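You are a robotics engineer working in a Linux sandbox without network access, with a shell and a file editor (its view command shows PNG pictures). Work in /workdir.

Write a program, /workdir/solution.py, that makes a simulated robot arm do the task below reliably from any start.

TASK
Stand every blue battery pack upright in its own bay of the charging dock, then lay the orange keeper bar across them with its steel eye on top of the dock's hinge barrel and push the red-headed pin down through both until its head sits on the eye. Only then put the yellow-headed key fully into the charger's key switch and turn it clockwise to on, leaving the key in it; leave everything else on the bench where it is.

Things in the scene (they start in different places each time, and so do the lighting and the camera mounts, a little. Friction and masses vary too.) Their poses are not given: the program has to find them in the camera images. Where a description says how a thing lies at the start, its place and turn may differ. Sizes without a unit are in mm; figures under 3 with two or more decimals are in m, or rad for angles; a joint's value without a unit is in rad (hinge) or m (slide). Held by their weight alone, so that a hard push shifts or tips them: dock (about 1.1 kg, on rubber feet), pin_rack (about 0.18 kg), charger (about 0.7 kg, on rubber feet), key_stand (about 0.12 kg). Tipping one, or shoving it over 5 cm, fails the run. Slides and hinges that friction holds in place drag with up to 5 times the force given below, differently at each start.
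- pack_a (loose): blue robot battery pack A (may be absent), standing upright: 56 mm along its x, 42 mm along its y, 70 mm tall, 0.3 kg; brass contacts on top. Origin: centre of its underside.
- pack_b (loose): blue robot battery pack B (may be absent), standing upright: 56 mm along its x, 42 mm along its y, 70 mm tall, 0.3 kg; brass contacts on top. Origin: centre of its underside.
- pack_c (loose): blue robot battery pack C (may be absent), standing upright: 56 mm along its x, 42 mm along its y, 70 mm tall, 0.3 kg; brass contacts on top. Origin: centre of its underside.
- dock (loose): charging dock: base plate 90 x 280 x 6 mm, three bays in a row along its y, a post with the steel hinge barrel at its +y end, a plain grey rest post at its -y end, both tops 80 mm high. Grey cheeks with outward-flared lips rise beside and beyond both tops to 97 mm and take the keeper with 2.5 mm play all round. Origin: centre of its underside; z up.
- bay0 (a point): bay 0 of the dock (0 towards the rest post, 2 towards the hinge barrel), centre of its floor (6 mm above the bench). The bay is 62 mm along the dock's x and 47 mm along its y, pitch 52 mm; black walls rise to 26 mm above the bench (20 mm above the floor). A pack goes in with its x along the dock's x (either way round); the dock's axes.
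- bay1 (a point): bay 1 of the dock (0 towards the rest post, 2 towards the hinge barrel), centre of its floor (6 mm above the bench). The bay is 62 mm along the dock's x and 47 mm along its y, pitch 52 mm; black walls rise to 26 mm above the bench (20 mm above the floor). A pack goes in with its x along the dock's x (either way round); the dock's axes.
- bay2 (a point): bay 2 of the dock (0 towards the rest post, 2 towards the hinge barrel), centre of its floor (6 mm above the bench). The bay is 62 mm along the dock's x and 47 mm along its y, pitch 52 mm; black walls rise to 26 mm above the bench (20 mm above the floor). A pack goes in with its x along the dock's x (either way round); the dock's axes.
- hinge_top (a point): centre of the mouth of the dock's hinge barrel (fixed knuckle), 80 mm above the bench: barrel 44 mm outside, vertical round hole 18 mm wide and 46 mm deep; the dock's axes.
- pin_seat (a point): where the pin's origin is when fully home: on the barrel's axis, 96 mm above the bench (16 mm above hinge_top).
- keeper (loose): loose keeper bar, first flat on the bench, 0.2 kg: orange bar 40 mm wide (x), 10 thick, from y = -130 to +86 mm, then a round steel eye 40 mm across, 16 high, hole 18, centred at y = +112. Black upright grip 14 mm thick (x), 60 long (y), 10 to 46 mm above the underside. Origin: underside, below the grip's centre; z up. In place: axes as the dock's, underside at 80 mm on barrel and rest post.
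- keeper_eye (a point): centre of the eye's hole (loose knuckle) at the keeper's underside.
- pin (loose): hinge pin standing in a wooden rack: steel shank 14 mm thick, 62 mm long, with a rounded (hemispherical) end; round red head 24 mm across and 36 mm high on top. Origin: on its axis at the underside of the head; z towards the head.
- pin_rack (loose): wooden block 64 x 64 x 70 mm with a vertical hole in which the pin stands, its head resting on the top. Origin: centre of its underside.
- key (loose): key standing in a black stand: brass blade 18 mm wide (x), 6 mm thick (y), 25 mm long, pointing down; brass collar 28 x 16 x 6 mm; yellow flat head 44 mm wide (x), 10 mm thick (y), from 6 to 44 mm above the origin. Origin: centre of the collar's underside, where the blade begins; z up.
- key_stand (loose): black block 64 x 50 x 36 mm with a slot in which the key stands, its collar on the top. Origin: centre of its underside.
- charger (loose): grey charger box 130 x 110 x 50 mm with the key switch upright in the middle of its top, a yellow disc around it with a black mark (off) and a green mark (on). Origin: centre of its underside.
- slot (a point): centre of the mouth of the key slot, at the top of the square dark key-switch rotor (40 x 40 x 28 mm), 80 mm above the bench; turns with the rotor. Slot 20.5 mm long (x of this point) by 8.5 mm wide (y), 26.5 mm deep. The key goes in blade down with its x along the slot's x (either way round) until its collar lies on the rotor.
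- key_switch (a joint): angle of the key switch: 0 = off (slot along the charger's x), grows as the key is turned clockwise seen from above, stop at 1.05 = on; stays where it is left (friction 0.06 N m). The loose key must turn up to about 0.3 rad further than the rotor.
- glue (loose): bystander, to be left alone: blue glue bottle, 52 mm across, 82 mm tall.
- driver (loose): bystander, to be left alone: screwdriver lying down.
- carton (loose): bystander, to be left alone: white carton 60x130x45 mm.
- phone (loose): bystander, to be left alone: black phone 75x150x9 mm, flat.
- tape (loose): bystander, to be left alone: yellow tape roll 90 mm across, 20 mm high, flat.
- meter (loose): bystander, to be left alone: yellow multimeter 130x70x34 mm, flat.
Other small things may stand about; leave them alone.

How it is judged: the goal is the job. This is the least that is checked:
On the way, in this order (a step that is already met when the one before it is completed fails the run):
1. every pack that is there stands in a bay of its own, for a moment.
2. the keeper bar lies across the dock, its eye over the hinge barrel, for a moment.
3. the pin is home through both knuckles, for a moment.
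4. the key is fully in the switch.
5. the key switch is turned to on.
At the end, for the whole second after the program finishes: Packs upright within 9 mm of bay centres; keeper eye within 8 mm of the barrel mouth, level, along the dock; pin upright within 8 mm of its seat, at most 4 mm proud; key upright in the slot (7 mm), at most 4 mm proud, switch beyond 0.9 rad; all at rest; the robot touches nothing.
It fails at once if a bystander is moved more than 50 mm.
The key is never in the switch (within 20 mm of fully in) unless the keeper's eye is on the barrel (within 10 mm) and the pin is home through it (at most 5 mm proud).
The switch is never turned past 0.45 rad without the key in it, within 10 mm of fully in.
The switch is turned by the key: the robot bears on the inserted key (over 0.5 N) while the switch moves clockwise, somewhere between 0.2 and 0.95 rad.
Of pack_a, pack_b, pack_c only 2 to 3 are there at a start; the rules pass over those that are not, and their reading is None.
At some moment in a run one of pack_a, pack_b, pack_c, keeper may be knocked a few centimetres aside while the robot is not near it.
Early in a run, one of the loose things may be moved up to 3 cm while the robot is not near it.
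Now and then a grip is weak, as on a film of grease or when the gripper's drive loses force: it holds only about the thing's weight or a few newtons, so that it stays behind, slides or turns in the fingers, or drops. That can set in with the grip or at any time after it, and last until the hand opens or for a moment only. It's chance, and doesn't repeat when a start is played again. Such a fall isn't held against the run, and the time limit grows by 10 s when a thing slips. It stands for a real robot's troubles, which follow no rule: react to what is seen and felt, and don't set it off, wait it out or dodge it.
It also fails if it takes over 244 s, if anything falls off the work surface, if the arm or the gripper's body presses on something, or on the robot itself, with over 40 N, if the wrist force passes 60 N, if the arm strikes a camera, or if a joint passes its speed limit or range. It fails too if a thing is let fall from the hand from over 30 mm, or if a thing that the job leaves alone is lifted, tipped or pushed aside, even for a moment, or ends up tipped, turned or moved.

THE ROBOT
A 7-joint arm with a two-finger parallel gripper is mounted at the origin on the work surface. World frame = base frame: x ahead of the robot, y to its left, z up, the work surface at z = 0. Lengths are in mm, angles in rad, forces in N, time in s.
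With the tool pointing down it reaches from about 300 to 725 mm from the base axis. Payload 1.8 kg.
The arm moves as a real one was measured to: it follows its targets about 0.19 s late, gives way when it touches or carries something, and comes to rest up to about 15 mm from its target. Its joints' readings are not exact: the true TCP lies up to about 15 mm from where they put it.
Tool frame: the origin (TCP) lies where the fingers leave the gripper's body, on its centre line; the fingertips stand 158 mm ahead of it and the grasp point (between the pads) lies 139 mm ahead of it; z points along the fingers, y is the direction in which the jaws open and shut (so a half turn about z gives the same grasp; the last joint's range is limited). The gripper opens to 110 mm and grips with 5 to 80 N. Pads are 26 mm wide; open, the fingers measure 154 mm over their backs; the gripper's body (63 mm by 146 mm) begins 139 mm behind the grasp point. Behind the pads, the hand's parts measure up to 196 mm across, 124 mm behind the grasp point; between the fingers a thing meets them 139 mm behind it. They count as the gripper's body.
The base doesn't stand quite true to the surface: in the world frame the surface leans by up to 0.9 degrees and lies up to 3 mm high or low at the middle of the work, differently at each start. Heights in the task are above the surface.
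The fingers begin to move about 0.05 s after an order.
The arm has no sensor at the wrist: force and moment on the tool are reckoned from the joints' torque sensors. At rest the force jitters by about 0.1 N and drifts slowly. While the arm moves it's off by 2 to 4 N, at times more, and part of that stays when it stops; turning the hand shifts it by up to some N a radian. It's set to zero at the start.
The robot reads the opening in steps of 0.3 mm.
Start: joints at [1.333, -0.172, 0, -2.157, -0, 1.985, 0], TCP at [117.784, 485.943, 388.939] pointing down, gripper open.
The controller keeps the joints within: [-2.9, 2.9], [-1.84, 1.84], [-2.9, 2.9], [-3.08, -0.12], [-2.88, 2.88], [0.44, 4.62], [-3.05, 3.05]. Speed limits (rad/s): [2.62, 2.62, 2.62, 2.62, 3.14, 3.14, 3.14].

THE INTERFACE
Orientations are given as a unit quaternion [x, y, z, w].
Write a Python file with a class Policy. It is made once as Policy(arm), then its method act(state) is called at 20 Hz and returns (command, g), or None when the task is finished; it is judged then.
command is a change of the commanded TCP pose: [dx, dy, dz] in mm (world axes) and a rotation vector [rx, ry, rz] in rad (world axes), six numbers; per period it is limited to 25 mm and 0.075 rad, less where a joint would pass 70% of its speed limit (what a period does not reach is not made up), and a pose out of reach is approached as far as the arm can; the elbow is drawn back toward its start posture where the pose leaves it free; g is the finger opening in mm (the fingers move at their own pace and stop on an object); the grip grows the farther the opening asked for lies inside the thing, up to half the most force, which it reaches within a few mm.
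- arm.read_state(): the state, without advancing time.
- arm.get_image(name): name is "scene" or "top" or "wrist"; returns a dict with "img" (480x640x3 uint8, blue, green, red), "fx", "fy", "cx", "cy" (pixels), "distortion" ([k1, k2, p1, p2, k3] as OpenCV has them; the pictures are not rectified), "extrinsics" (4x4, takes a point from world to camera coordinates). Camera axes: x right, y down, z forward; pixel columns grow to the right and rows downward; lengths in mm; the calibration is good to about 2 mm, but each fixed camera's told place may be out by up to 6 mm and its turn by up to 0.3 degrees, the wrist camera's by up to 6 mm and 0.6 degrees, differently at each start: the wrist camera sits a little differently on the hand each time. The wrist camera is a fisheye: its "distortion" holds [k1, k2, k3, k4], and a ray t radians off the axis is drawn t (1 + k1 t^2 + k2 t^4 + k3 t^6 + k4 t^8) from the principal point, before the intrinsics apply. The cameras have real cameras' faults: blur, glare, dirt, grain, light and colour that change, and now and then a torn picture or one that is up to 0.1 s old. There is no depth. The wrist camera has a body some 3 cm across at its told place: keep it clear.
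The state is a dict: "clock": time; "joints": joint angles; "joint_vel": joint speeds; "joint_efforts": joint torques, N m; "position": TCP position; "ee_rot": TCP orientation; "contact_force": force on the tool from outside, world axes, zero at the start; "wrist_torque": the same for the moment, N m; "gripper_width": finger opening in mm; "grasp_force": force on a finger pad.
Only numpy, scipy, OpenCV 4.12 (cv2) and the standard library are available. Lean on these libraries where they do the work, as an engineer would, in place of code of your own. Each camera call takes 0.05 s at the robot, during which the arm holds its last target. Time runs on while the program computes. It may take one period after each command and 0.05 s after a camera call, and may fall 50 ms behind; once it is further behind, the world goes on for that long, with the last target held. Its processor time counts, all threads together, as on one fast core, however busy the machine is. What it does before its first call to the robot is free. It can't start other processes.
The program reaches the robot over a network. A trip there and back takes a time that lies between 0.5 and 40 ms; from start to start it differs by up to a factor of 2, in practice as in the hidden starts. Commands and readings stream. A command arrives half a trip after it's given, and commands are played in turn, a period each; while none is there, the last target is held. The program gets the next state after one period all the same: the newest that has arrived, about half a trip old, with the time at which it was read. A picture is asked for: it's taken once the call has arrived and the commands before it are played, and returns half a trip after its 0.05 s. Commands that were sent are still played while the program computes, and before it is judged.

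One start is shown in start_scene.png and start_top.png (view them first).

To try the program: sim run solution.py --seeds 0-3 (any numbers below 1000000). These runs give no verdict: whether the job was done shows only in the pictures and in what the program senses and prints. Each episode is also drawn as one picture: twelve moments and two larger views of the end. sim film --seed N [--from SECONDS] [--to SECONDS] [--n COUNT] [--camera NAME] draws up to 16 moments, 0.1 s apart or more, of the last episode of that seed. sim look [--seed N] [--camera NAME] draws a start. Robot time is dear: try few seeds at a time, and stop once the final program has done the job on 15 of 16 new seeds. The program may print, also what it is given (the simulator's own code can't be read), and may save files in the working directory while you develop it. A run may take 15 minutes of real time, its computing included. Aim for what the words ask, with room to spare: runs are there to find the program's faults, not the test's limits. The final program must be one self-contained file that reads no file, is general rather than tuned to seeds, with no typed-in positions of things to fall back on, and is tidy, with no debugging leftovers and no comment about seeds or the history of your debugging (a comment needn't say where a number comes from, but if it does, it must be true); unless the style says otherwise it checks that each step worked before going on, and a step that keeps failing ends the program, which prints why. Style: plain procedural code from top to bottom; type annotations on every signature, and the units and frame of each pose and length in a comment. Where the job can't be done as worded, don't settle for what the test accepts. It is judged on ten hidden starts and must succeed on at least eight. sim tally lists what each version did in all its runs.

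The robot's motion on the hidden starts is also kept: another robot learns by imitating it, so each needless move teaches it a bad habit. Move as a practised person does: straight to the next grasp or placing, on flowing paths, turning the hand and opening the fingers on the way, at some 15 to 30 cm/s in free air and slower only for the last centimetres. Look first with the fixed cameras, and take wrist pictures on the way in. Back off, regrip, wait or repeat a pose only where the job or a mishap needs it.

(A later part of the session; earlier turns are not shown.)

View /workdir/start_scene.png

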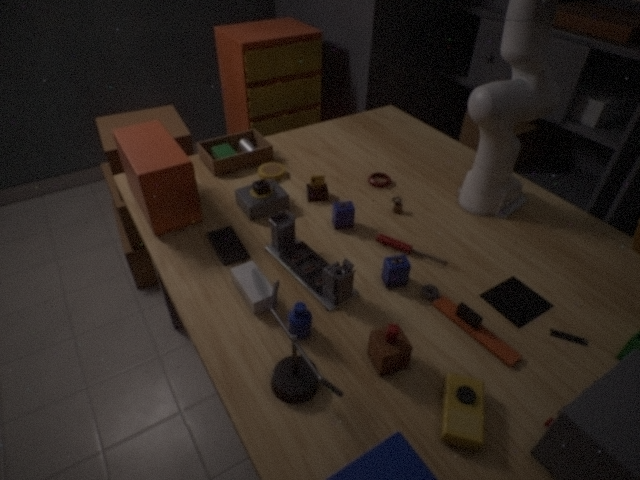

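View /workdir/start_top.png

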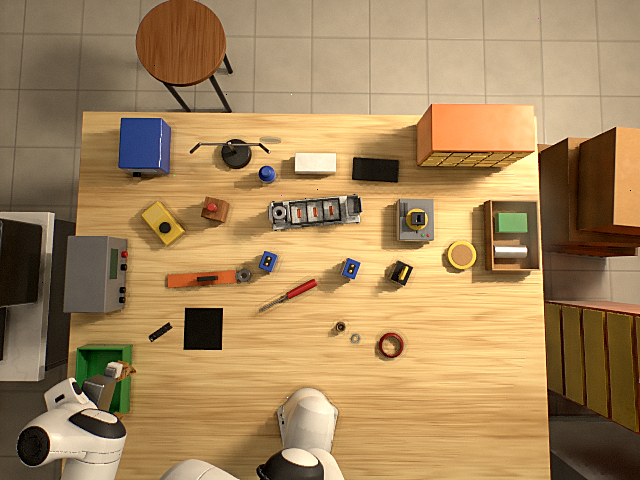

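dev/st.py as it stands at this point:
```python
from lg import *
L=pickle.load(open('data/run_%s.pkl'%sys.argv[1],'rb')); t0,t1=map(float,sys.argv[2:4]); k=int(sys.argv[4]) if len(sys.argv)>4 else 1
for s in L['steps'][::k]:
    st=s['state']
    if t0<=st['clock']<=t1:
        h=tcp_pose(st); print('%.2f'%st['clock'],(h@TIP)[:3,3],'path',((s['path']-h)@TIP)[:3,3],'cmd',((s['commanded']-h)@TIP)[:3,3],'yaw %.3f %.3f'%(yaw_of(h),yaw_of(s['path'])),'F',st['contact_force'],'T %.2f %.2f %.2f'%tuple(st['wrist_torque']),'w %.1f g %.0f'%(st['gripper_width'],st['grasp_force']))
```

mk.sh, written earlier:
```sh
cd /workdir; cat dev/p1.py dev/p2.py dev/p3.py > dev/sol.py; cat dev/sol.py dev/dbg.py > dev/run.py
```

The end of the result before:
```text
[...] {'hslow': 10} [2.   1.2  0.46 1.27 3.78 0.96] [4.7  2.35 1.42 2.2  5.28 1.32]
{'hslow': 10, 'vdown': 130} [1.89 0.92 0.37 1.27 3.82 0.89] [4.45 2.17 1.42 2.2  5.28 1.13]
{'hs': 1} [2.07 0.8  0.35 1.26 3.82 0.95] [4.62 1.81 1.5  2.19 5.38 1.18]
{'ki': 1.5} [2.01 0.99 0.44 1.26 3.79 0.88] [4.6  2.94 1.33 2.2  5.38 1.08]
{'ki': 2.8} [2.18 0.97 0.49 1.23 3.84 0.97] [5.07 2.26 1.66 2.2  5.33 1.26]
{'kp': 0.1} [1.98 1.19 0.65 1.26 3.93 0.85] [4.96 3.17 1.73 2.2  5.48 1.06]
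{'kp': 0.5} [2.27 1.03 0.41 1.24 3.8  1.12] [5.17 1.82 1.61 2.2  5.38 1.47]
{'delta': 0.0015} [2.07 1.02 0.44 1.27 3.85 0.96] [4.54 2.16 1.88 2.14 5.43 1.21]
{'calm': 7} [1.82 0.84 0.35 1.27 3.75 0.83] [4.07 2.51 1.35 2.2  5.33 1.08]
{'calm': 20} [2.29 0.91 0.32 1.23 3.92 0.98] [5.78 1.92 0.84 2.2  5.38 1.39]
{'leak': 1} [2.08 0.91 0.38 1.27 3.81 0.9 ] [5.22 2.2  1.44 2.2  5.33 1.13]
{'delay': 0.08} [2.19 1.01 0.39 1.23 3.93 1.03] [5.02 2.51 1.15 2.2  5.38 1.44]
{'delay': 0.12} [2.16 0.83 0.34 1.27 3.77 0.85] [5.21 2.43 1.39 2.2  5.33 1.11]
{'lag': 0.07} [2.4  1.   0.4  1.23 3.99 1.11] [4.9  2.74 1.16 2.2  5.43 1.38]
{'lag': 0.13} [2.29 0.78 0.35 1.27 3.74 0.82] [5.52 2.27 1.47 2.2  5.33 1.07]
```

```bash
cd /workdir; sed -i 's/^PAR = .*/PAR = dict(ki=2.1, kp=0.3, kr=1.5, delta=0.003, hs=1.0, rate=0.7, lag=0.11, delay=0.11, calm=10, leak=0.3, vin=32, hslow=14, hfast=70, vdown=150, az=40, axy=36, brake=450, gain=5)/' dev/p2.py; sed -i "s/if kind == 'grip': .*/if kind == 'grip': print('%.1f' % t, kind, a[0][0], a[1][:3, 3], '%.1f %.0f' % tuple(a[2:]))/" dev/dbg.py; sh dev/mk.sh; sim run dev/run.py --seeds 2-5
```

```text
seed 2: ran (51.14 s, 0.72 s of it while the program computed)
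  peaks (forces smoothed over 0.04 s; joint_speed as a share of its limit): {'wrist_N': 11.68, 'joint_speed': 0.56}
  printed:
    0.0 note scores [12.5 14.3 11.2 15.3 14.9] 2 0.6
    4.7 grip pack [  1.2   0.1 191.5] 54.4 40
    8.7 placed ('pack', array([  0.8,   0. , 191.5])) True -4.77
    8.9 note check pack [ 0.9  2.1 -3.8  0.9  1.  -0.1] 0.74
    12.8 grip pack [  0.3   1.1 191.6] 54.1 40
    17.6 placed ('pack', array([  0.1,   0. , 191.6])) True 0.71
    17.8 note check pack [ 1.2  0.7 -3.3  1.3  0.7  0. ] 0.7
    22.3 grip keeper [ -1.3  -0.3 171.7] 12.0 40
    27.6 placed ('keeper', array([ -0.6,   0. , 171.7])) True -0.59
    27.8 note check keeper [ 1.8  0.2 -3.1 -0.1  1.2  0.6] 0.78
    31.9 grip pin [  0.1   0.2 162.9] 19.6 40
    37.8 placed ('pin', array([  0. ,   0. , 162.9])) True 0.71
    38.0 note check pin [-1.5  1.6 -7.7 -0.3  1.2 -0. ] 0.29
    41.1 grip key [ -0.1  -0.5 168.4] 7.9 40
    44.5 note slid [-1.  -0.1 -6.4  0.   0.  -0. ]
    46.7 placed ('key', array([ -1.3,  -0.1, 162. ])) True 4.46
    48.5 note turned 1.23 [ 5.2  6.   5.7  5.5  8.6  7.5  9.1  6.1  8.4  9.9 11.4 21.2]
    48.7 note check key [  1.5   0.8  -0.9   0.4   0.2 -72.9] 0.14
    /workdir/data/run_96390.pkl
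seed 3: ran (43.62 s, 0.86 s of it while the program computed)
  peaks (forces smoothed over 0.04 s; joint_speed as a share of its limit): {'wrist_N': 7.25, 'joint_speed': 0.48}
  printed:
    0.0 note scores [14.8 16.3 13.3 14.6 13.9] 3 0.56
    4.2 grip pack [  1.2  -0.1 191.8] 54.7 40
    11.9 placed ('pack', array([  0.6,   0. , 191.8])) True -1.12
    12.1 note check pack [ 2.3  0.6 -1.8  1.   1.6 -0.3] 0.56
    15.0 grip pack [  1.   -1.  190.9] 54.4 40
    19.0 placed ('pack', array([  0.4,   0. , 190.9])) True -2.26
    19.2 note check pack [ 0.6 -0.2 -2.3  1.4  1.3 -0.5] 0.59
    22.6 grip pack [  0.9  -0.7 191.5] 54.7 40
    27.2 placed ('pack', array([  0.6,   0. , 191.5])) True -3.87
    27.4 note check pack [ 0.7  0.3 -4.   1.3  1.5 -0.2] 0.58
    31.8 grip keeper [  0.8  -0.6 171.7] 12.0 40
    36.0 placed ('keeper', array([  0.5,   0. , 171.7])) True -1.18
    36.1 note check keeper [ 1.6 -0.8 -0.   2.4 -0.2  0.3] 0.66
    39.6 grip pin [  0.1  -0.7 162.8] 21.2 40
    40.2 s, pin: it slipped out of the fingers.
    Stopped: slip.
    /workdir/data/run_95697.pkl
seed 4: ran (49.53 s, 0.72 s of it while the program computed)
  peaks (forces smoothed over 0.04 s; joint_speed as a share of its limit): {'wrist_N': 11.87, 'joint_speed': 0.57}
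  printed:
    0.0 note scores [13.3 17.6 12.5 14.4 14.3] 2 0.65
    4.8 grip pack [  1.   -0.3 191.2] 54.4 40
    8.6 placed ('pack', array([  0.7,   0. , 191.2])) True -3.84
    8.8 note check pack [ 0.6  1.5 -3.3  1.4  0.7  0.3] 0.76
    11.9 grip pack [ -0.4   1.4 190.7] 54.1 40
    16.1 placed ('pack', array([ -0.3,   0. , 190.7])) True -5.18
    16.3 note check pack [ 2.   2.9 -1.4  1.4  0.1 -0.1] 0.6
    20.5 grip keeper [ -0.7  -0.5 171.1] 12.0 40
    22.6 note slid [ 0.1 -0.1  4.2  0.   0.1 -0. ]
    25.5 placed ('keeper', array([ -0.4,  -0.1, 175.3])) True -3.37
    25.7 note check keeper [ 1.2  1.3 -1.9 -0.   0.3  0.4] 0.69
    28.7 grip pin [  0.4  -0.  162.4] 20.9 40
    32.7 placed ('pin', array([  0.3,   0. , 162.4])) True -3.11
    32.9 note check pin [ -3.5   1.7 -10.7   0.4   0.5   0. ] 0.43
    37.2 grip key [  0.9   0.1 166.9] 8.2 40
    42.1 s, key: the key caught 18 mm short of its place.
    44.9 placed ('key', array([  0.9,   0. , 166.9])) True -1.03
    46.8 note turned 1.26 [-16.9 -16.7 -15.5 -16.8 -17.3 -18.4 -19.7 -20.1 -25.1 -27.8 -19.7 -11.8]
    47.1 note check key [  3.7  -2.9  -6.6   1.4  -1.2 -73. ] 0.29
    /workdir/data/run_24576.pkl
seed 5: ran (40.68 s, 0.69 s of it while the program computed)
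  peaks (forces smoothed over 0.04 s; joint_speed as a share of its limit): {'wrist_N': 7.86, 'joint_speed': 0.53}
  printed:
    0.0 note scores [12.5 16.9 15.1 14.8 15.5] 2 0.65
    4.1 grip pack [  1.1   0.2 191.2] 54.4 40
    9.1 placed ('pack', array([  0.7,   0. , 191.2])) True -6.44
    9.3 note check pack [ 1.4  1.1 -4.1  0.3  0.5  0.1] 0.77
    12.7 grip pack [ -0.6   1.5 190.1] 54.1 40
    17.0 placed ('pack', array([ -0.5,   0. , 190.1])) True -4.92
    17.2 note check pack [ 0.1  1.1 -3.7  0.6  0.8  0.1] 0.72
    21.2 grip keeper [ -0.4   0.3 171.2] 12.0 40
    25.5 placed ('keeper', array([ -0.6,   0. , 171.2])) True -3.24
    25.7 note check keeper [ 1.6  1.7 -2.2  0.6  0.7  0.2] 0.75
    28.4 grip pin [  0.3   0.6 162.6] 19.9 40
    33.1 placed ('pin', array([  0.2,   0. , 162.6])) True -3.2
    33.3 note check pin [-0.9  0.8 -5.   0.5  1.2  0. ] 0.47
    36.5 grip key [  0.7  -0.2 167.1] 8.2 40
    37.2 s, key: it slipped out of the fingers.
    Stopped: slip.
    /workdir/data/run_92363.pkl
seed 2 drawn, picture: /workdir/pics/film_25_2.png
seed 3 drawn, picture: /workdir/pics/film_25_3.png
seed 4 drawn, picture: /workdir/pics/film_25_4.png
seed 5 drawn, picture: /workdir/pics/film_25_5.png
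4 run
```

```bash
cd /workdir; export OMP_NUM_THREADS=1 OPENBLAS_NUM_THREADS=1; python3 dev/st.py 95697 39.3 40.4 2; echo; python3 dev/st.py 92363 36.2 37.4 2; echo; python3 dev/lg.py 95697 4 12 track,held | cut -c1-180; python3 dev/st.py 95697 4.2 12.5 4;  echo; python3 dev/lg.py 24576 34 47 track,held | cut -c1-180; python3 dev/st.py 24576 39.2 45 2
```

View /workdir/pics/film_25_4.png

```text
39.30 [ 378.7 -308.7   74.8] path [  0.1  -0.1 -12.3] cmd [  5.1   0.1 -15.2] yaw -2.462 -2.463 F [-1.3 -1.4  1.3] T -0.21 0.06 0.03 w 46.0 g 0
39.40 [ 378.5 -308.5   67.7] path [ 0.3 -0.3 -6.5] cmd [ 5.3 -0.2 -9.5] yaw -2.462 -2.463 F [-1.5 -0.7  0.3] T -0.14 0.02 0.00 w 46.0 g 0
39.50 [ 378.3 -308.1   62.1] path [ 0.5 -0.7 -1.3] cmd [ 5.3 -0.5 -2.9] yaw -2.462 -2.463 F [-1.6 -0.5 -0.3] T -0.12 0.02 -0.01 w 46.0 g 0
39.60 [ 378.4 -308.    58.8] path [ 0.4 -0.8  1.8] cmd [3.8 0.9 3.4] yaw -2.462 -2.463 F [-2.1 -1.2  0.8] T -0.18 0.09 0.01 w 39.2 g 0
39.70 [ 378.5 -308.2   58.1] path [ 0.2 -0.6  4.3] cmd [ 1.   1.8 12.9] yaw -2.462 -2.463 F [-2.  -0.9  1.3] T -0.19 0.05 0.00 w 21.2 g 40
39.80 [ 378.5 -308.3   58.1] path [ 0.3 -0.5 14.2] cmd [-1.6 -2.4 26.2] yaw -2.462 -2.463 F [-2.  -1.1  0.9] T -0.15 0.04 0.01 w 21.2 g 40
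39.90 [ 378.7 -308.4   59.6] path [ 0.1 -0.3 25.7] cmd [-2.  -2.4 38.3] yaw -2.463 -2.463 F [-2.6 -1.3 -1.1] T -0.21 0.08 0.00 w 22.3 g 7
40.00 [ 378.6 -308.2   66.1] path [ 0.2 -0.6 32.3] cmd [-2.1 -2.9 45.7] yaw -2.462 -2.463 F [-3.1 -1.8 -2.6] T -0.18 0.08 0.03 w 22.3 g 6
40.10 [ 379.5 -308.7   77.9] path [-0.7 -0.1 33.4] cmd [-3.4 -2.3 47.5] yaw -2.461 -2.463 F [-2.2 -1.5 -3.6] T -0.13 -0.04 0.02 w 21.5 g 6
40.20 [ 380.7 -309.5   92.9] path [-1.9  0.7 29.4] cmd [-5.8 -1.1 40.7] yaw -2.461 -2.463 F [-2.7 -2.  -2.7] T -0.16 -0.03 0.02 w 17.1 g 0
40.30 [ 381.5 -310.   109. ] path [-2.7  1.2 16.3] cmd [-6.7 -0.4 27.6] yaw -2.461 -2.463 F [-2.7 -1.3 -2.7] T -0.13 -0.04 -0.01 w 21.8 g 0
40.40 [ 381.3 -309.9  122.7] path [-2.5  1.1  4.6] cmd [-8.2 -0.2 13.6] yaw -2.461 -2.463 F [-2.3 -2.5 -2.3] T -0.19 -0.06 0.05 w 57.1 g 0

36.29 [500.8 277.4  48.1] path [ 0.4  0.3 -8.6] cmd [  3.9   1.3 -12.1] yaw 0.339 0.339 F [3.8 0.8 1.1] T 0.44 -0.97 -0.60 w 32.1 g 0
36.39 [500.5 277.2  41. ] path [ 0.7  0.5 -2.1] cmd [ 3.3  2.8 -4.2] yaw 0.339 0.339 F [ 3.5 -0.1  1.6] T 0.22 -0.69 -0.37 w 32.1 g 0
36.49 [500.5 277.2  36.5] path [0.7 0.4 2.1] cmd [0.  2.9 3.9] yaw 0.339 0.339 F [ 4.  -0.1  1.3] T 0.18 -0.90 -0.43 w 27.2 g 0
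36.59 [500.7 277.4  35.4] path [0.6 0.2 5. ] cmd [-0.5  4.5  8.9] yaw 0.339 0.339 F [ 4.3 -0.8  1.3] T -0.11 -1.11 -0.29 w 8.2 g 40
36.69 [500.7 277.5  35.4] path [ 0.6  0.2 14.9] cmd [-2.5  2.7 24.6] yaw 0.339 0.339 F [ 3.8 -1.2  1.6] T -0.19 -0.94 -0.29 w 8.2 g 40
36.79 [501.4 277.8  37. ] path [-0.2 -0.1 26.3] cmd [-3.3  2.4 36.7] yaw 0.339 0.339 F [ 3.5 -1.  -0.9] T -0.33 -1.10 -0.20 w 9.8 g 5
36.89 [501.4 277.5  42.6] path [-0.1  0.2 35.7] cmd [-3.3  2.9 47.3] yaw 0.340 0.339 F [ 2.3 -1.4 -2.9] T -0.52 -0.98 -0.07 w 9.8 g 5
36.99 [502.  277.5  53.4] path [-0.8  0.2 46.4] cmd [-4.3  2.9 58.9] yaw 0.340 0.339 F [ 2.8 -1.4 -3.4] T -0.66 -1.27 -0.08 w 9.5 g 5
37.09 [503.  277.8  68.8] path [-1.9 -2.  53.1] cmd [-6.   0.9 66. ] yaw 0.339 0.331 F [ 3.5 -0.5 -3. ] T -0.31 -1.35 -0.31 w 8.7 g 5
37.19 [503.8 278.1  88.7] path [-3.  -7.6 50.5] cmd [-7.7 -4.7 61.8] yaw 0.339 0.304 F [ 3.  -1.5 -2.1] T -0.63 -1.18 -0.05 w 1.6 g 0
37.29 [504.3 277.6 112.1] path [-3.5 -7.1 36.6] cmd [-8.5 -4.1 47.7] yaw 0.333 0.304 F [ 1.5  0.  -0.7] T -0.22 -0.62 -0.05 w 5.2 g 0
37.39 [504.4 274.5 134.5] path [-3.6 -4.  19.6] cmd [-10.3  -1.4  29.3] yaw 0.320 0.304 F [ 2.7 -1.8  0.6] T -0.57 -0.91 -0.02 w 39.2 g 0

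5.70 #5 track dock prior [686.4 -39.4  -5.6] fit [686.4 -39.4  -5.6] [ 0.  -0.1  1.2] sd [1. 1. 1.] share 0.00 hand [565.   0. 309.] cpu 20
6.02 #6 track dock prior [686.4 -39.4  -5.6] fit [686.4 -39.4  -5.6] [ 0.  -0.1  1.2] sd [1. 1. 1.] share 0.00 hand [622. -47. 307.] cpu 21
6.33 #7 track dock prior [686.4 -39.4  -5.6] fit [686.4 -39.4  -5.6] [ 0.  -0.1  1.2] sd [1. 1. 1.] share 0.00 hand [665. -79. 304.] cpu 18
6.65 #8 track dock prior [686.4 -39.4  -5.6] fit [686.6 -48.9   2.4] [   0.1    1.7 -179.5] sd [0.1 0.2 0.5] share 0.51 hand [685. -90. 287.] cpu 160
7.35 #9 track dock prior [686.6 -48.9   2.4] fit [686.3 -48.2  10.9] [  1.9   1.7 179.4] sd [0.2 0.3 0.9] share 0.35 hand [692. -44. 304.] cpu 46
7.35 #9 held pack prior [  0.6   0.  191.8] fit [  1.1  -0.8 192.7] [-179.1    0.1   89.9] sd [0.7 0.4 1.3] share 0.73 hand [692. -44. 304.] cpu 46
9.86 #10 track dock prior [686.2 -50.5   8.2] fit [686.4 -45.    3.6] [   1.7    1.8 -179.5] sd [0.1 0.2 0.6] share 0.42 hand [685.   1. 263.] cpu 57
9.86 #10 held pack prior [  0.6   0.  191.8] fit [  0.7  -0.6 193.2] [-179.4    0.1   90. ] sd [1.1 0.4 1.4] share 0.62 hand [685.   1. 263.] cpu 57
10.47 #11 track dock prior [686.5 -44.9   4.2] fit [686.4 -44.5   4.6] [   1.6    1.8 -179.4] sd [0.1 0.2 0.5] share 0.46 hand [687.   8. 241.] cpu 43
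10.47 #11 held pack prior [  0.6   0.  191.8] fit [  0.8  -0.6 193.2] [-179.3    0.1   90. ] sd [1.2 0.4 1.4] share 0.62 hand [687.   8. 241.] cpu 43
4.30 [403.4 144.7  16.9] path [0.  0.8 8.3] cmd [ 2.1  1.9 18.2] yaw 1.262 1.262 F [-0.8  0.  -1.7] T -0.09 -0.03 0.02 w 54.7 g 40
4.50 [403.2 145.   19.1] path [ 0.2  0.5 40.8] cmd [ 3.5  0.1 55.7] yaw 1.263 1.262 F [-1.2 -0.5 -5.5] T -0.09 0.03 0.03 w 54.7 g 40
4.70 [403.6 146.3  44.4] path [ 8.2 -7.7 59.6] cmd [ 11.6 -10.1  76.6] yaw 1.264 1.315 F [-1.5 -0.1 -7. ] T -0.13 0.10 0.03 w 54.7 g 40
4.90 [412.5 144.5  93.4] path [ 29.6 -31.3  38.1] cmd [ 35.4 -35.8  50.3] yaw 1.307 1.472 F [-2.1  1.2 -5.8] T 0.03 0.20 0.04 w 54.7 g 40
5.10 [435.9 124.  134.6] path [ 49.1 -46.7  -1.2] cmd [ 53.3 -44.6   9.1] yaw 1.433 1.554 F [-0.7  0.9 -3.5] T 0.07 0.15 -0.00 w 54.7 g 40
5.30 [472.3  85.3 144.8] path [ 55.8 -43.9 -11.5] cmd [ 60.4 -42.1  -1.4] yaw 1.525 1.580 F [-1.4  0.9 -4.3] T -0.14 0.14 0.06 w 54.7 g 40
5.50 [512.3  46.7 141.2] path [ 58.7 -41.2  -7.8] cmd [ 63.9 -39.5   2. ] yaw 1.563 1.588 F [-1.1 -0.6 -5.3] T -0.26 0.09 0.03 w 54.7 g 40
5.70 [554.6  11.7 139. ] path [ 59.4 -42.2  -5.6] cmd [ 65.1 -40.5   4. ] yaw 1.578 1.591 F [-0.6  0.7 -4.3] T -0.13 0.03 0.02 w 54.7 g 40
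5.97 [606.8 -33.5 137.9] path [ 46.4 -29.8  -4.6] cmd [ 53.  -26.6   4.7] yaw 1.582 1.592 F [-0.9 -0.1 -5.2] T -0.29 0.04 0.05 w 54.7 g 40
6.23 [648.5 -65.7 137. ] path [ 28.2 -17.3  -8. ] cmd [ 36.  -14.3   0.8] yaw 1.586 1.592 F [-0.8 -0.5 -3. ] T -0.24 -0.10 0.08 w 54.7 g 40
6.50 [676.7 -85.5 129.3] path [  7.3  -3.5 -12.5] cmd [22.9 -2.2 -5.8] yaw 1.590 1.592 F [-0.3  0.2 -3.1] T -0.16 -0.14 0.05 w 54.7 g 40
6.70 [685.5 -90.4 117.6] path [ 1.   1.  -5.6] cmd [ 9.9 -2.7  3.1] yaw 1.592 1.582 F [-0.6  0.4 -1.9] T -0.04 -0.04 0.04 w 54.7 g 40
7.05 [687.7 -89.9 108.2] path [-0.4 24.2 20.6] cmd [-0.4 24.1 35.9] yaw 1.584 1.442 F [-2.  -1.1 -3.9] T -0.25 0.16 0.07 w 54.7 g 40
7.25 [690.  -75.  120.6] path [-3.5 50.6 14.1] cmd [-4.3 49.2 26.3] yaw 1.470 1.195 F [ 0.6 -4.  -5.1] T -0.60 -0.07 -0.02 w 54.7 g 40
7.51 [693.6 -21.  137.7] path [-7.5 15.7  1.4] cmd [-10.   17.7  14.1] yaw 1.189 0.945 F [ 0.4 -0.9 -5. ] T -0.05 -0.02 -0.08 w 54.7 g 40
7.71 [691.6   2.  137.9] path [-5.6 -2.2  1.6] cmd [-9.7  2.7 13.5] yaw 0.999 0.695 F [ 0.8 -0.6 -4.2] T -0.01 -0.02 -0.08 w 54.7 g 40
7.91 [690.3   2.4 138.5] path [-4.4 -1.   1.1] cmd [-8.   3.7 12.9] yaw 0.756 0.445 F [ 1.1 -2.3 -5.4] T -0.27 -0.01 -0.10 w 54.7 g 40
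8.11 [689.4   1.7 138.9] path [-3.5  0.2  0.6] cmd [-6.3  4.9 12. ] yaw 0.506 0.195 F [ 0.5 -2.3 -4.5] T -0.21 0.01 -0.09 w 54.7 g 40
8.31 [688.9   1.4 138.9] path [-3.   0.6  0.7] cmd [-5.6  5.3 11.4] yaw 0.255 -0.055 F [ 0.9 -2.5 -5. ] T -0.19 -0.03 -0.10 w 54.7 g 40
8.51 [688.5   1.4 138.8] path [-2.6  0.7  0.8] cmd [-5.1  5.1 10.5] yaw 0.005 -0.305 F [ 0.2 -2.4 -6.1] T -0.12 0.06 -0.08 w 54.7 g 40
8.71 [687.8   1.4 139. ] path [-2.   0.7  0.6] cmd [-2.6  4.8  9.1] yaw -0.247 -0.555 F [ 0.7 -1.5 -5.1] T -0.05 -0.05 -0.04 w 54.7 g 40
8.91 [686.1   1.2 139. ] path [-0.2  0.9 -2.6] cmd [4.5 4.6 3.7] yaw -0.498 -0.805 F [-0.2 -1.8 -5.1] T -0.07 -0.01 -0.05 w 54.7 g 40
9.11 [685.5   1.5 138. ] path [ 0.4  0.6 -6.6] cmd [ 5.7  4.3 -0.7] yaw -0.749 -1.055 F [ 0.2 -2.  -4.7] T -0.08 -0.09 -0.04 w 54.7 g 40
9.31 [685.2   2.  133. ] path [ 0.7  0.2 -7.1] cmd [ 6.1  3.8 -1.3] yaw -1.000 -1.305 F [-1.5 -2.2 -3.5] T -0.13 -0.04 -0.08 w 54.7 g 40
9.51 [685.    2.  126.7] path [  0.9   0.1 -17.1] cmd [  6.5   4.5 -11.4] yaw -1.249 -1.484 F [-0.9 -2.8 -3.2] T -0.20 -0.09 -0.05 w 54.7 g 40
9.71 [685.7   2.3 115.7] path [  0.2  -0.2 -25.9] cmd [  6.    2.9 -21.3] yaw -1.445 -1.541 F [-1.7 -2.6 -2. ] T -0.19 -0.06 -0.06 w 54.7 g 40
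9.91 [685.1   0.5  93.7] path [  0.8   3.  -15.3] cmd [  5.8   0.9 -10.2] yaw -1.537 -1.558 F [-1.7 -2.8 -3.5] T -0.21 -0.06 -0.04 w 54.7 g 40
10.17 [684.3   1.6  73.5] path [1.6 4.8 1.4] cmd [ 5.3  4.1 11.4] yaw -1.571 -1.560 F [-1.3 -2.8 -3.9] T -0.24 -0.08 -0.04 w 54.7 g 40
10.37 [685.9   6.1  72.2] path [-0.   1.2 -6. ] cmd [ 6.  -0.4  2.4] yaw -1.572 -1.561 F [-2.5 -3.7 -4.5] T -0.21 -0.03 -0.06 w 54.7 g 40
10.63 [686.5   8.1  67.7] path [-0.7 -0.3 -9.3] cmd [ 4.9 -2.3 -3.1] yaw -1.570 -1.561 F [-2.3 -2.6 -3.9] T -0.17 -0.03 -0.07 w 54.7 g 40
10.83 [685.5   7.4  60.7] path [ 0.2  0.6 -9.2] cmd [ 6.2 -1.1 -2.8] yaw -1.569 -1.561 F [-2.1 -2.4 -3.4] T -0.19 -0.02 -0.06 w 54.7 g 40
11.03 [685.3   7.8  52.9] path [ 0.4  0.3 -8.2] cmd [ 6.6 -1.3 -1.8] yaw -1.566 -1.560 F [-1.7 -2.6 -3.7] T -0.18 -0.05 -0.04 w 54.7 g 40
11.23 [685.9   9.1  48. ] path [ -0.2  -0.9 -10. ] cmd [ 5.9 -2.6 -3.6] yaw -1.565 -1.560 F [-1.8 -3.  -3.1] T -0.18 -0.05 -0.05 w 54.7 g 40
11.43 [685.6   9.   40.7] path [ 0.1 -0.9 -9.6] cmd [ 6.2 -2.5 -3.1] yaw -1.565 -1.560 F [-2.  -2.2 -4.3] T -0.05 -0.02 -0.07 w 54.7 g 40
11.63 [685.4   9.1  32.8] path [ 0.3 -0.9 -8.4] cmd [ 6.5 -2.5 -2. ] yaw -1.566 -1.560 F [-2.5 -1.9 -3.9] T -0.05 -0.01 -0.09 w 54.7 g 40
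11.83 [686.2   9.1  29.9] path [ -1.6  -0.8 -11.3] cmd [ 4.5 -2.4 -4.9] yaw -1.566 -1.560 F [-4.2 -2.4  0.8] T -0.01 0.43 -0.09 w 54.7 g 40
12.03 [686.8   9.1  29.8] path [-0.3 -0.   0. ] cmd [ 3.  -1.7  0.2] yaw -1.566 -1.566 F [-5.3 -2.2  3.9] T 0.01 0.77 -0.08 w 54.7 g 40
12.30 [687.2   9.   29.8] path [-0.8  0.1 12. ] cmd [-4.7 -0.7 20. ] yaw -1.571 -1.566 F [-2.7 -2.3 -1.9] T -0.10 0.05 -0.08 w 76.2 g 0
12.50 [685.8   9.3  33.9] path [ 0.6 -0.2 47.7] cmd [-1.7 -1.2 57.9] yaw -1.568 -1.566 F [-2.5 -2.2 -5.1] T -0.02 0.04 -0.06 w 76.7 g 0

35.31 #35 track key prior [ 318.4 -315.7   39.8] fit [ 318.4 -315.7   39.8] [ 0.   0.  -7.5] sd [1. 1. 1.] share 0.00 hand [ 366. -251.  320.] cpu 17
35.62 #36 track key prior [ 318.4 -315.7   39.8] fit [ 310.7 -321.3   42.8] [-0.2  0.3 -8. ] sd [0.7 0.3 3.3] share 0.65 hand [ 330. -296.  318.] cpu 30
35.94 #37 track key prior [ 310.7 -321.3   42.8] fit [ 310.7 -320.8   43.6] [-0.4  0.4 -7.7] sd [0.5 0.3 2.1] share 0.81 hand [ 319. -312.  290.] cpu 15
36.26 #38 track key prior [ 310.7 -320.8   43.3] fit [ 310.8 -320.3   43.7] [-0.4  0.5 -7.4] sd [0.4 0.3 1.9] share 0.78 hand [ 312. -320.  266.] cpu 17
38.17 #39 track charger prior [ 510.3 -353.2   83.1] fit [ 506.8 -358.1   87.9] [-1.7 -0.1 -9.3] sd [0.4 0.2 1.1] share 0.44 hand [ 337. -323.  313.] cpu 38
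38.69 #40 track charger prior [ 506.8 -358.1   87.9] fit [ 504.6 -358.    89.3] [-1.7 -0.8 -9.8] sd [0.2 0.2 0.8] share 0.58 hand [ 451. -342.  308.] cpu 35
38.69 #40 held key prior [  0.9   0.  166.9] fit [  0.4   0.1 165.2] [-180.    -1.2    0. ] sd [1.2 0.6 5.9] share 0.50 hand [ 451. -342.  308.] cpu 35
42.47 #41 track charger prior [ 506.  -358.3   89. ] fit [ 504.5 -357.6   88.7] [-1.6 -0.  -9.5] sd [0.3 0.2 1.1] share 0.72 hand [ 505. -357.  293.] cpu 30
42.78 #42 track charger prior [ 504.4 -357.6   89. ] fit [ 504.2 -358.5   87.8] [-1.4  0.2 -9.2] sd [0.3 0.2 1.2] share 0.73 hand [ 504. -357.  332.] cpu 28
42.78 #42 held key prior [  0.9   0.  166.9] fit [  0.6  -0.  165.5] [-180.    -0.6   -0. ] sd [1.2 0.6 6. ] share 0.39 hand [ 504. -357.  332.] cpu 28
43.15 #43 track charger prior [ 504.2 -358.3   88.4] fit [ 504.4 -358.2   88. ] [-1.4  0.3 -9.4] sd [0.3 0.2 1.1] share 0.78 hand [ 503. -358.  310.] cpu 25
43.15 #43 held key prior [  0.9   0.  166.9] fit [  0.6  -0.  165.7] [-180.    -0.6   -0. ] sd [1.2 0.6 6. ] share 0.41 hand [ 503. -358.  310.] cpu 25
43.47 #44 track charger prior [ 504.3 -358.2   88.3] fit [ 504.5 -357.9   88.5] [-1.2  0.3 -9.2] sd [0.3 0.2 1. ] share 0.79 hand [ 503. -359.  291.] cpu 24
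43.47 #44 held key prior [  0.9   0.  166.9] fit [  0.5   0.  165.9] [-180.    -0.7    0. ] sd [1.2 0.6 5.9] share 0.43 hand [ 503. -359.  291.] cpu 24
39.22 [ 500.8 -358.4  129.6] path [ 3.1  0.5 -7.3] cmd [12.  -1.1 -5.8] yaw -0.167 -0.169 F [1.6 5.4 0.5] T 0.78 -0.23 -0.29 w 8.2 g 40
39.32 [ 503.5 -359.9  127.8] path [ 0.9  1.9 -8.6] cmd [ 7.5  1.9 -8.3] yaw -0.168 -0.169 F [1.1 5.1 0.4] T 0.73 -0.14 -0.26 w 8.2 g 40
39.42 [ 504.3 -359.9  124.5] path [ 0.4  1.9 -7. ] cmd [ 6.5  1.8 -7.1] yaw -0.169 -0.169 F [1.2 5.4 1. ] T 0.79 -0.13 -0.27 w 8.2 g 40
39.52 [ 505.1 -359.6  121.1] path [-0.2  1.5 -5. ] cmd [ 5.4  1.2 -5.3] yaw -0.169 -0.169 F [1.3 5.5 0.2] T 0.79 -0.16 -0.26 w 8.2 g 40
39.62 [ 505.8 -359.   118. ] path [-0.8  0.9 -4.2] cmd [ 4.2  0.3 -4.3] yaw -0.169 -0.169 F [2.  5.4 0.4] T 0.79 -0.26 -0.25 w 8.2 g 40
39.72 [ 506.1 -358.7  115.8] path [-1.1  0.5 -5.2] cmd [ 3.3 -0.4 -5.1] yaw -0.169 -0.169 F [2.1 5.2 0.4] T 0.76 -0.26 -0.24 w 8.2 g 40
39.82 [ 506.2 -358.6  114. ] path [-1.1  0.5 -6.9] cmd [ 2.7 -0.8 -6.8] yaw -0.169 -0.169 F [1.7 5.3 0.6] T 0.75 -0.23 -0.24 w 8.2 g 40
39.92 [ 506.  -358.8  112. ] path [-0.9  0.6 -8.2] cmd [ 2.4 -0.9 -8.3] yaw -0.170 -0.169 F [1.7 5.5 0.8] T 0.78 -0.22 -0.25 w 8.2 g 40
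40.02 [ 505.6 -358.9  109.2] path [-0.6  0.7 -8.9] cmd [ 2.5 -1.1 -9. ] yaw -0.170 -0.169 F [1.3 5.6 1.2] T 0.81 -0.16 -0.27 w 8.2 g 40
40.12 [ 505.3 -358.8  105.8] path [-0.2  0.6 -8.8] cmd [ 2.5 -1.6 -9.1] yaw -0.170 -0.169 F [1.5 5.5 0.7] T 0.79 -0.19 -0.25 w 8.2 g 40
40.22 [ 505.7 -358.9  104.6] path [ -0.8   0.9 -10.2] cmd [  1.5  -2.1 -10.3] yaw -0.170 -0.169 F [0.6 6.5 7.1] T 1.22 0.08 -0.26 w 8.2 g 40
40.32 [ 506.7 -359.1  104.8] path [ -1.9   1.2 -13.1] cmd [ -0.   -2.4 -13.2] yaw -0.170 -0.169 F [0.6 6.1 7.1] T 1.12 0.12 -0.23 w 8.2 g 40
40.42 [ 507.3 -359.2  104.8] path [ -3.5   2.1 -15.6] cmd [ -3.2  -0.9 -13.9] yaw -0.170 -0.178 F [-0.3  6.1  7.8] T 1.15 0.33 -0.23 w 8.2 g 40
40.52 [ 507.3 -359.2  104.6] path [ -5.8   2.7 -16.3] cmd [ -8.5   1.4 -10.8] yaw -0.170 -0.195 F [-0.7  6.4  9.9] T 1.32 0.45 -0.21 w 8.2 g 40
40.62 [ 507.2 -359.2  104.6] path [ -7.5   1.9 -16.1] cmd [-10.5   0.3 -10.5] yaw -0.177 -0.201 F [ 0.2  6.1 10.2] T 1.30 0.26 -0.20 w 8.2 g 40
40.72 [ 506.8 -359.   104.6] path [ -7.5  -0.  -17.3] cmd [ -7.2  -4.4 -14.1] yaw -0.188 -0.191 F [1.8 5.9 8.5] T 1.17 -0.29 -0.20 w 8.2 g 40
40.82 [ 506.6 -358.9  104.5] path [ -6.2  -1.5 -18.7] cmd [ -0.8  -9.9 -16.8] yaw -0.193 -0.169 F [2.3 6.2 8.9] T 1.25 -0.49 -0.18 w 8.2 g 40
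40.92 [ 506.6 -359.1  104.5] path [ -4.5  -1.7 -19.2] cmd [  0.1  -9.5 -17.1] yaw -0.191 -0.148 F [2.1 6.3 9.6] T 1.38 -0.33 -0.17 w 8.2 g 40
41.02 [ 506.6 -359.2  104.4] path [ -3.1  -0.3 -19.5] cmd [  1.7  -8.2 -17.4] yaw -0.177 -0.140 F [ 1.6  7.  10.2] T 1.55 -0.19 -0.18 w 8.2 g 40
41.12 [ 507.  -359.4  104.4] path [ -3.4   1.9 -19.4] cmd [ -2.5  -2.4 -15.7] yaw -0.161 -0.149 F [-0.3  6.9 10.7] T 1.60 0.36 -0.20 w 8.2 g 40
41.22 [ 507.1 -359.4  104.4] path [ -5.1   3.7 -19. ] cmd [ -7.8   2.6 -13.4] yaw -0.153 -0.170 F [-0.8  6.6 10.9] T 1.48 0.51 -0.20 w 8.2 g 40
41.32 [ 507.  -359.3  104.4] path [ -7.2   4.1 -18.6] cmd [-10.2   2.7 -13. ] yaw -0.153 -0.191 F [-0.1  6.  10.9] T 1.24 0.34 -0.20 w 8.2 g 40
41.42 [ 506.7 -359.1  104.4] path [ -8.4   2.9 -19.4] cmd [-11.6   0.9 -13.9] yaw -0.166 -0.199 F [1.2 4.9 9.3] T 0.91 -0.18 -0.17 w 8.2 g 40
41.52 [ 506.5 -358.9  104.4] path [ -8.5   1.  -20.6] cmd [ -8.   -3.7 -17.8] yaw -0.182 -0.189 F [2.5 5.  8.8] T 0.99 -0.55 -0.14 w 8.2 g 40
41.62 [ 506.4 -358.9  104.3] path [ -7.4  -0.5 -21.2] cmd [ -2.7  -8.2 -19.2] yaw -0.189 -0.168 F [ 2.5  5.6 10. ] T 1.17 -0.56 -0.12 w 8.2 g 40
41.72 [ 506.4 -358.9  104.3] path [ -5.7  -0.8 -21.4] cmd [ -2.6  -7.4 -19. ] yaw -0.188 -0.147 F [ 2.6  5.5 10.1] T 1.18 -0.51 -0.12 w 8.2 g 40
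41.82 [ 506.6 -359.1  104.3] path [ -4.4   0.5 -21.5] cmd [ -1.8  -5.7 -19. ] yaw -0.175 -0.139 F [ 2.1  6.5 10.6] T 1.57 -0.24 -0.11 w 8.2 g 40
41.92 [ 506.9 -359.2  104.3] path [ -4.5   2.4 -20.5] cmd [ -7.    0.7 -15.5] yaw -0.159 -0.149 F [ 0.2  6.1 11.8] T 1.45 0.29 -0.12 w 8.2 g 40
42.02 [ 506.8 -359.2  104.3] path [ -5.7   3.9 -19.7] cmd [-11.4   5.  -13.5] yaw -0.152 -0.170 F [ 0.3  5.5 11. ] T 1.22 0.20 -0.16 w 8.2 g 40
42.12 [ 506.9 -359.1  104.3] path [0. 0. 2.] cmd [-5.8  1.1  9.2] yaw -0.153 -0.153 F [ 0.   5.2 11.2] T 1.10 0.26 -0.15 w 8.2 g 40
42.22 [ 506.6 -358.9  104.5] path [ 0.3 -0.2 11.8] cmd [-3.6 -0.8 21.5] yaw -0.165 -0.153 F [2.  4.4 8.6] T 0.74 -0.36 -0.15 w 8.2 g 40
42.32 [ 506.9 -358.7  106.2] path [ 0.  -0.4 25.1] cmd [-4.1 -1.4 34.8] yaw -0.165 -0.153 F [ 2.5  3.8 -0.7] T 0.57 -0.36 -0.13 w 8.2 g 40
42.42 [ 506.4 -357.7  110.5] path [ 0.5 -1.4 35.8] cmd [-3.7 -3.  46.5] yaw -0.161 -0.153 F [ 1.9  4.4 -2. ] T 0.69 -0.28 -0.15 w 8.2 g 40
42.52 [ 507.  -357.8  120.6] path [-1.3 -0.7 34.7] cmd [-5.9 -2.2 47.6] yaw -0.157 -0.160 F [ 2.8  4.4 -2.3] T 0.70 -0.43 -0.15 w 8.2 g 40
42.68 [ 508.1 -359.   146.1] path [-3.3  1.  10.2] cmd [-7.4 -1.2 21.4] yaw -0.158 -0.163 F [ 2.6  3.5 -0.4] T 0.58 -0.43 -0.13 w 8.2 g 40
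42.78 [ 507.5 -358.9  157.9] path [-3.3  1.1 -8.6] cmd [-3.9 -3.9 -5.7] yaw -0.158 -0.165 F [ 3.6  4.3 -1.3] T 0.71 -0.62 -0.13 w 8.2 g 40
42.95 [ 506.  -358.7  162. ] path [ -2.2   0.7 -20.7] cmd [ -2.5  -4.4 -22.4] yaw -0.160 -0.165 F [2.8 4.6 0.1] T 0.72 -0.40 -0.13 w 8.2 g 40
43.05 [ 504.3 -358.1  156.3] path [ -0.8   0.  -21.6] cmd [ -0.8  -5.1 -24.7] yaw -0.161 -0.165 F [3.8 4.7 1. ] T 0.68 -0.52 -0.15 w 8.2 g 40
43.15 [ 503.7 -358.1  147.2] path [ -0.2   0.  -17.8] cmd [ -0.1  -5.1 -21. ] yaw -0.163 -0.165 F [2.6 4.3 0.6] T 0.62 -0.36 -0.17 w 8.2 g 40
43.32 [ 502.8 -358.1  130.4] path [ 0.6 -0.  -5.4] cmd [ 1.  -5.1 -6.5] yaw -0.164 -0.165 F [ 1.7  4.9 -1.4] T 0.73 -0.29 -0.22 w 8.2 g 40
43.42 [ 502.5 -358.1  124.1] path [ 0.9  0.  -3. ] cmd [ 1.5 -5.1 -2.6] yaw -0.164 -0.165 F [ 1.5  5.1 -0.6] T 0.74 -0.20 -0.24 w 8.2 g 40
43.52 [ 502.8 -358.4  121.4] path [ 0.6  0.4 -4.1] cmd [ 1.1 -4.4 -3.5] yaw -0.164 -0.164 F [ 1.6  5.2 -0.2] T 0.74 -0.25 -0.23 w 8.2 g 40
43.68 [ 503.4 -358.8  120. ] path [ 0.   0.9 -6.1] cmd [ 0.5 -3.7 -6.1] yaw -0.164 -0.164 F [1.5 5.5 0.3] T 0.80 -0.20 -0.25 w 8.2 g 40
43.78 [ 503.4 -358.7  118.9] path [ 0.   0.9 -8.4] cmd [ 0.5 -3.6 -8.6] yaw -0.164 -0.164 F [1.6 5.2 0.4] T 0.75 -0.22 -0.24 w 8.2 g 40
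43.88 [ 503.3 -358.4  116.4] path [ 0.2  0.6 -9.3] cmd [ 0.7 -3.8 -9.7] yaw -0.163 -0.164 F [2.1 4.7 0.2] T 0.70 -0.30 -0.21 w 8.2 g 40
43.98 [ 503.1 -358.   112.8] path [ 0.4  0.2 -9.2] cmd [ 1.  -4.2 -9.6] yaw -0.163 -0.164 F [ 2.9  5.  -0. ] T 0.73 -0.43 -0.19 w 8.2 g 40
44.08 [ 502.9 -357.7  108.8] path [ 0.5 -0.1 -8.5] cmd [ 1.3 -4.5 -9. ] yaw -0.163 -0.164 F [ 3.   5.4 -0.4] T 0.77 -0.46 -0.20 w 8.2 g 40
44.18 [ 503.  -357.6  104.8] path [ 0.5 -0.1 -7.9] cmd [ 1.4 -4.6 -8.4] yaw -0.163 -0.164 F [ 2.7  5.2 -0.1] T 0.77 -0.40 -0.22 w 8.2 g 40
44.28 [ 503.  -357.7  101.1] path [ 0.4 -0.  -7.6] cmd [ 1.4 -4.5 -8. ] yaw -0.163 -0.164 F [ 2.2  5.4 -0.4] T 0.79 -0.33 -0.23 w 8.2 g 40
44.38 [ 503.2 -357.9   97.7] path [ 0.3  0.1 -7.6] cmd [ 1.3 -4.2 -8. ] yaw -0.163 -0.164 F [1.7 6.  0.1] T 0.88 -0.26 -0.28 w 8.2 g 40
44.48 [ 503.2 -358.    94.3] path [ 0.2  0.2 -7.7] cmd [ 1.3 -4.  -8.1] yaw -0.163 -0.164 F [ 1.8  5.8 -0.1] T 0.86 -0.25 -0.27 w 8.2 g 40
44.58 [ 503.3 -358.    91.1] path [ 0.2  0.2 -7.8] cmd [ 1.3 -4.  -8.2] yaw -0.163 -0.164 F [1.8 5.9 1.2] T 0.82 -0.20 -0.26 w 8.2 g 40
44.68 [ 503.3 -357.9   87.7] path [ 0.2  0.2 -7.9] cmd [ 1.3 -3.9 -8.3] yaw -0.163 -0.164 F [2.1 5.7 1. ] T 0.80 -0.24 -0.25 w 8.2 g 40
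44.78 [ 503.3 -357.9   84.4] path [ 0.2  0.2 -7.2] cmd [ 1.2 -3.9 -7.7] yaw -0.163 -0.164 F [1.4 6.3 7.6] T 1.05 -0.02 -0.23 w 8.2 g 40
44.88 [ 504.2 -358.1   84.4] path [ -0.8   0.5 -10.6] cmd [  0.3  -3.7 -11. ] yaw -0.163 -0.164 F [1.1 5.8 4.9] T 0.92 0.04 -0.24 w 8.2 g 40
44.98 [ 504.6 -358.2   84.3] path [-0.  0. -1.] cmd [ 1.3 -3.9 -1.4] yaw -0.163 -0.173 F [0.  6.3 6.4] T 1.14 0.28 -0.26 w 8.2 g 40
```

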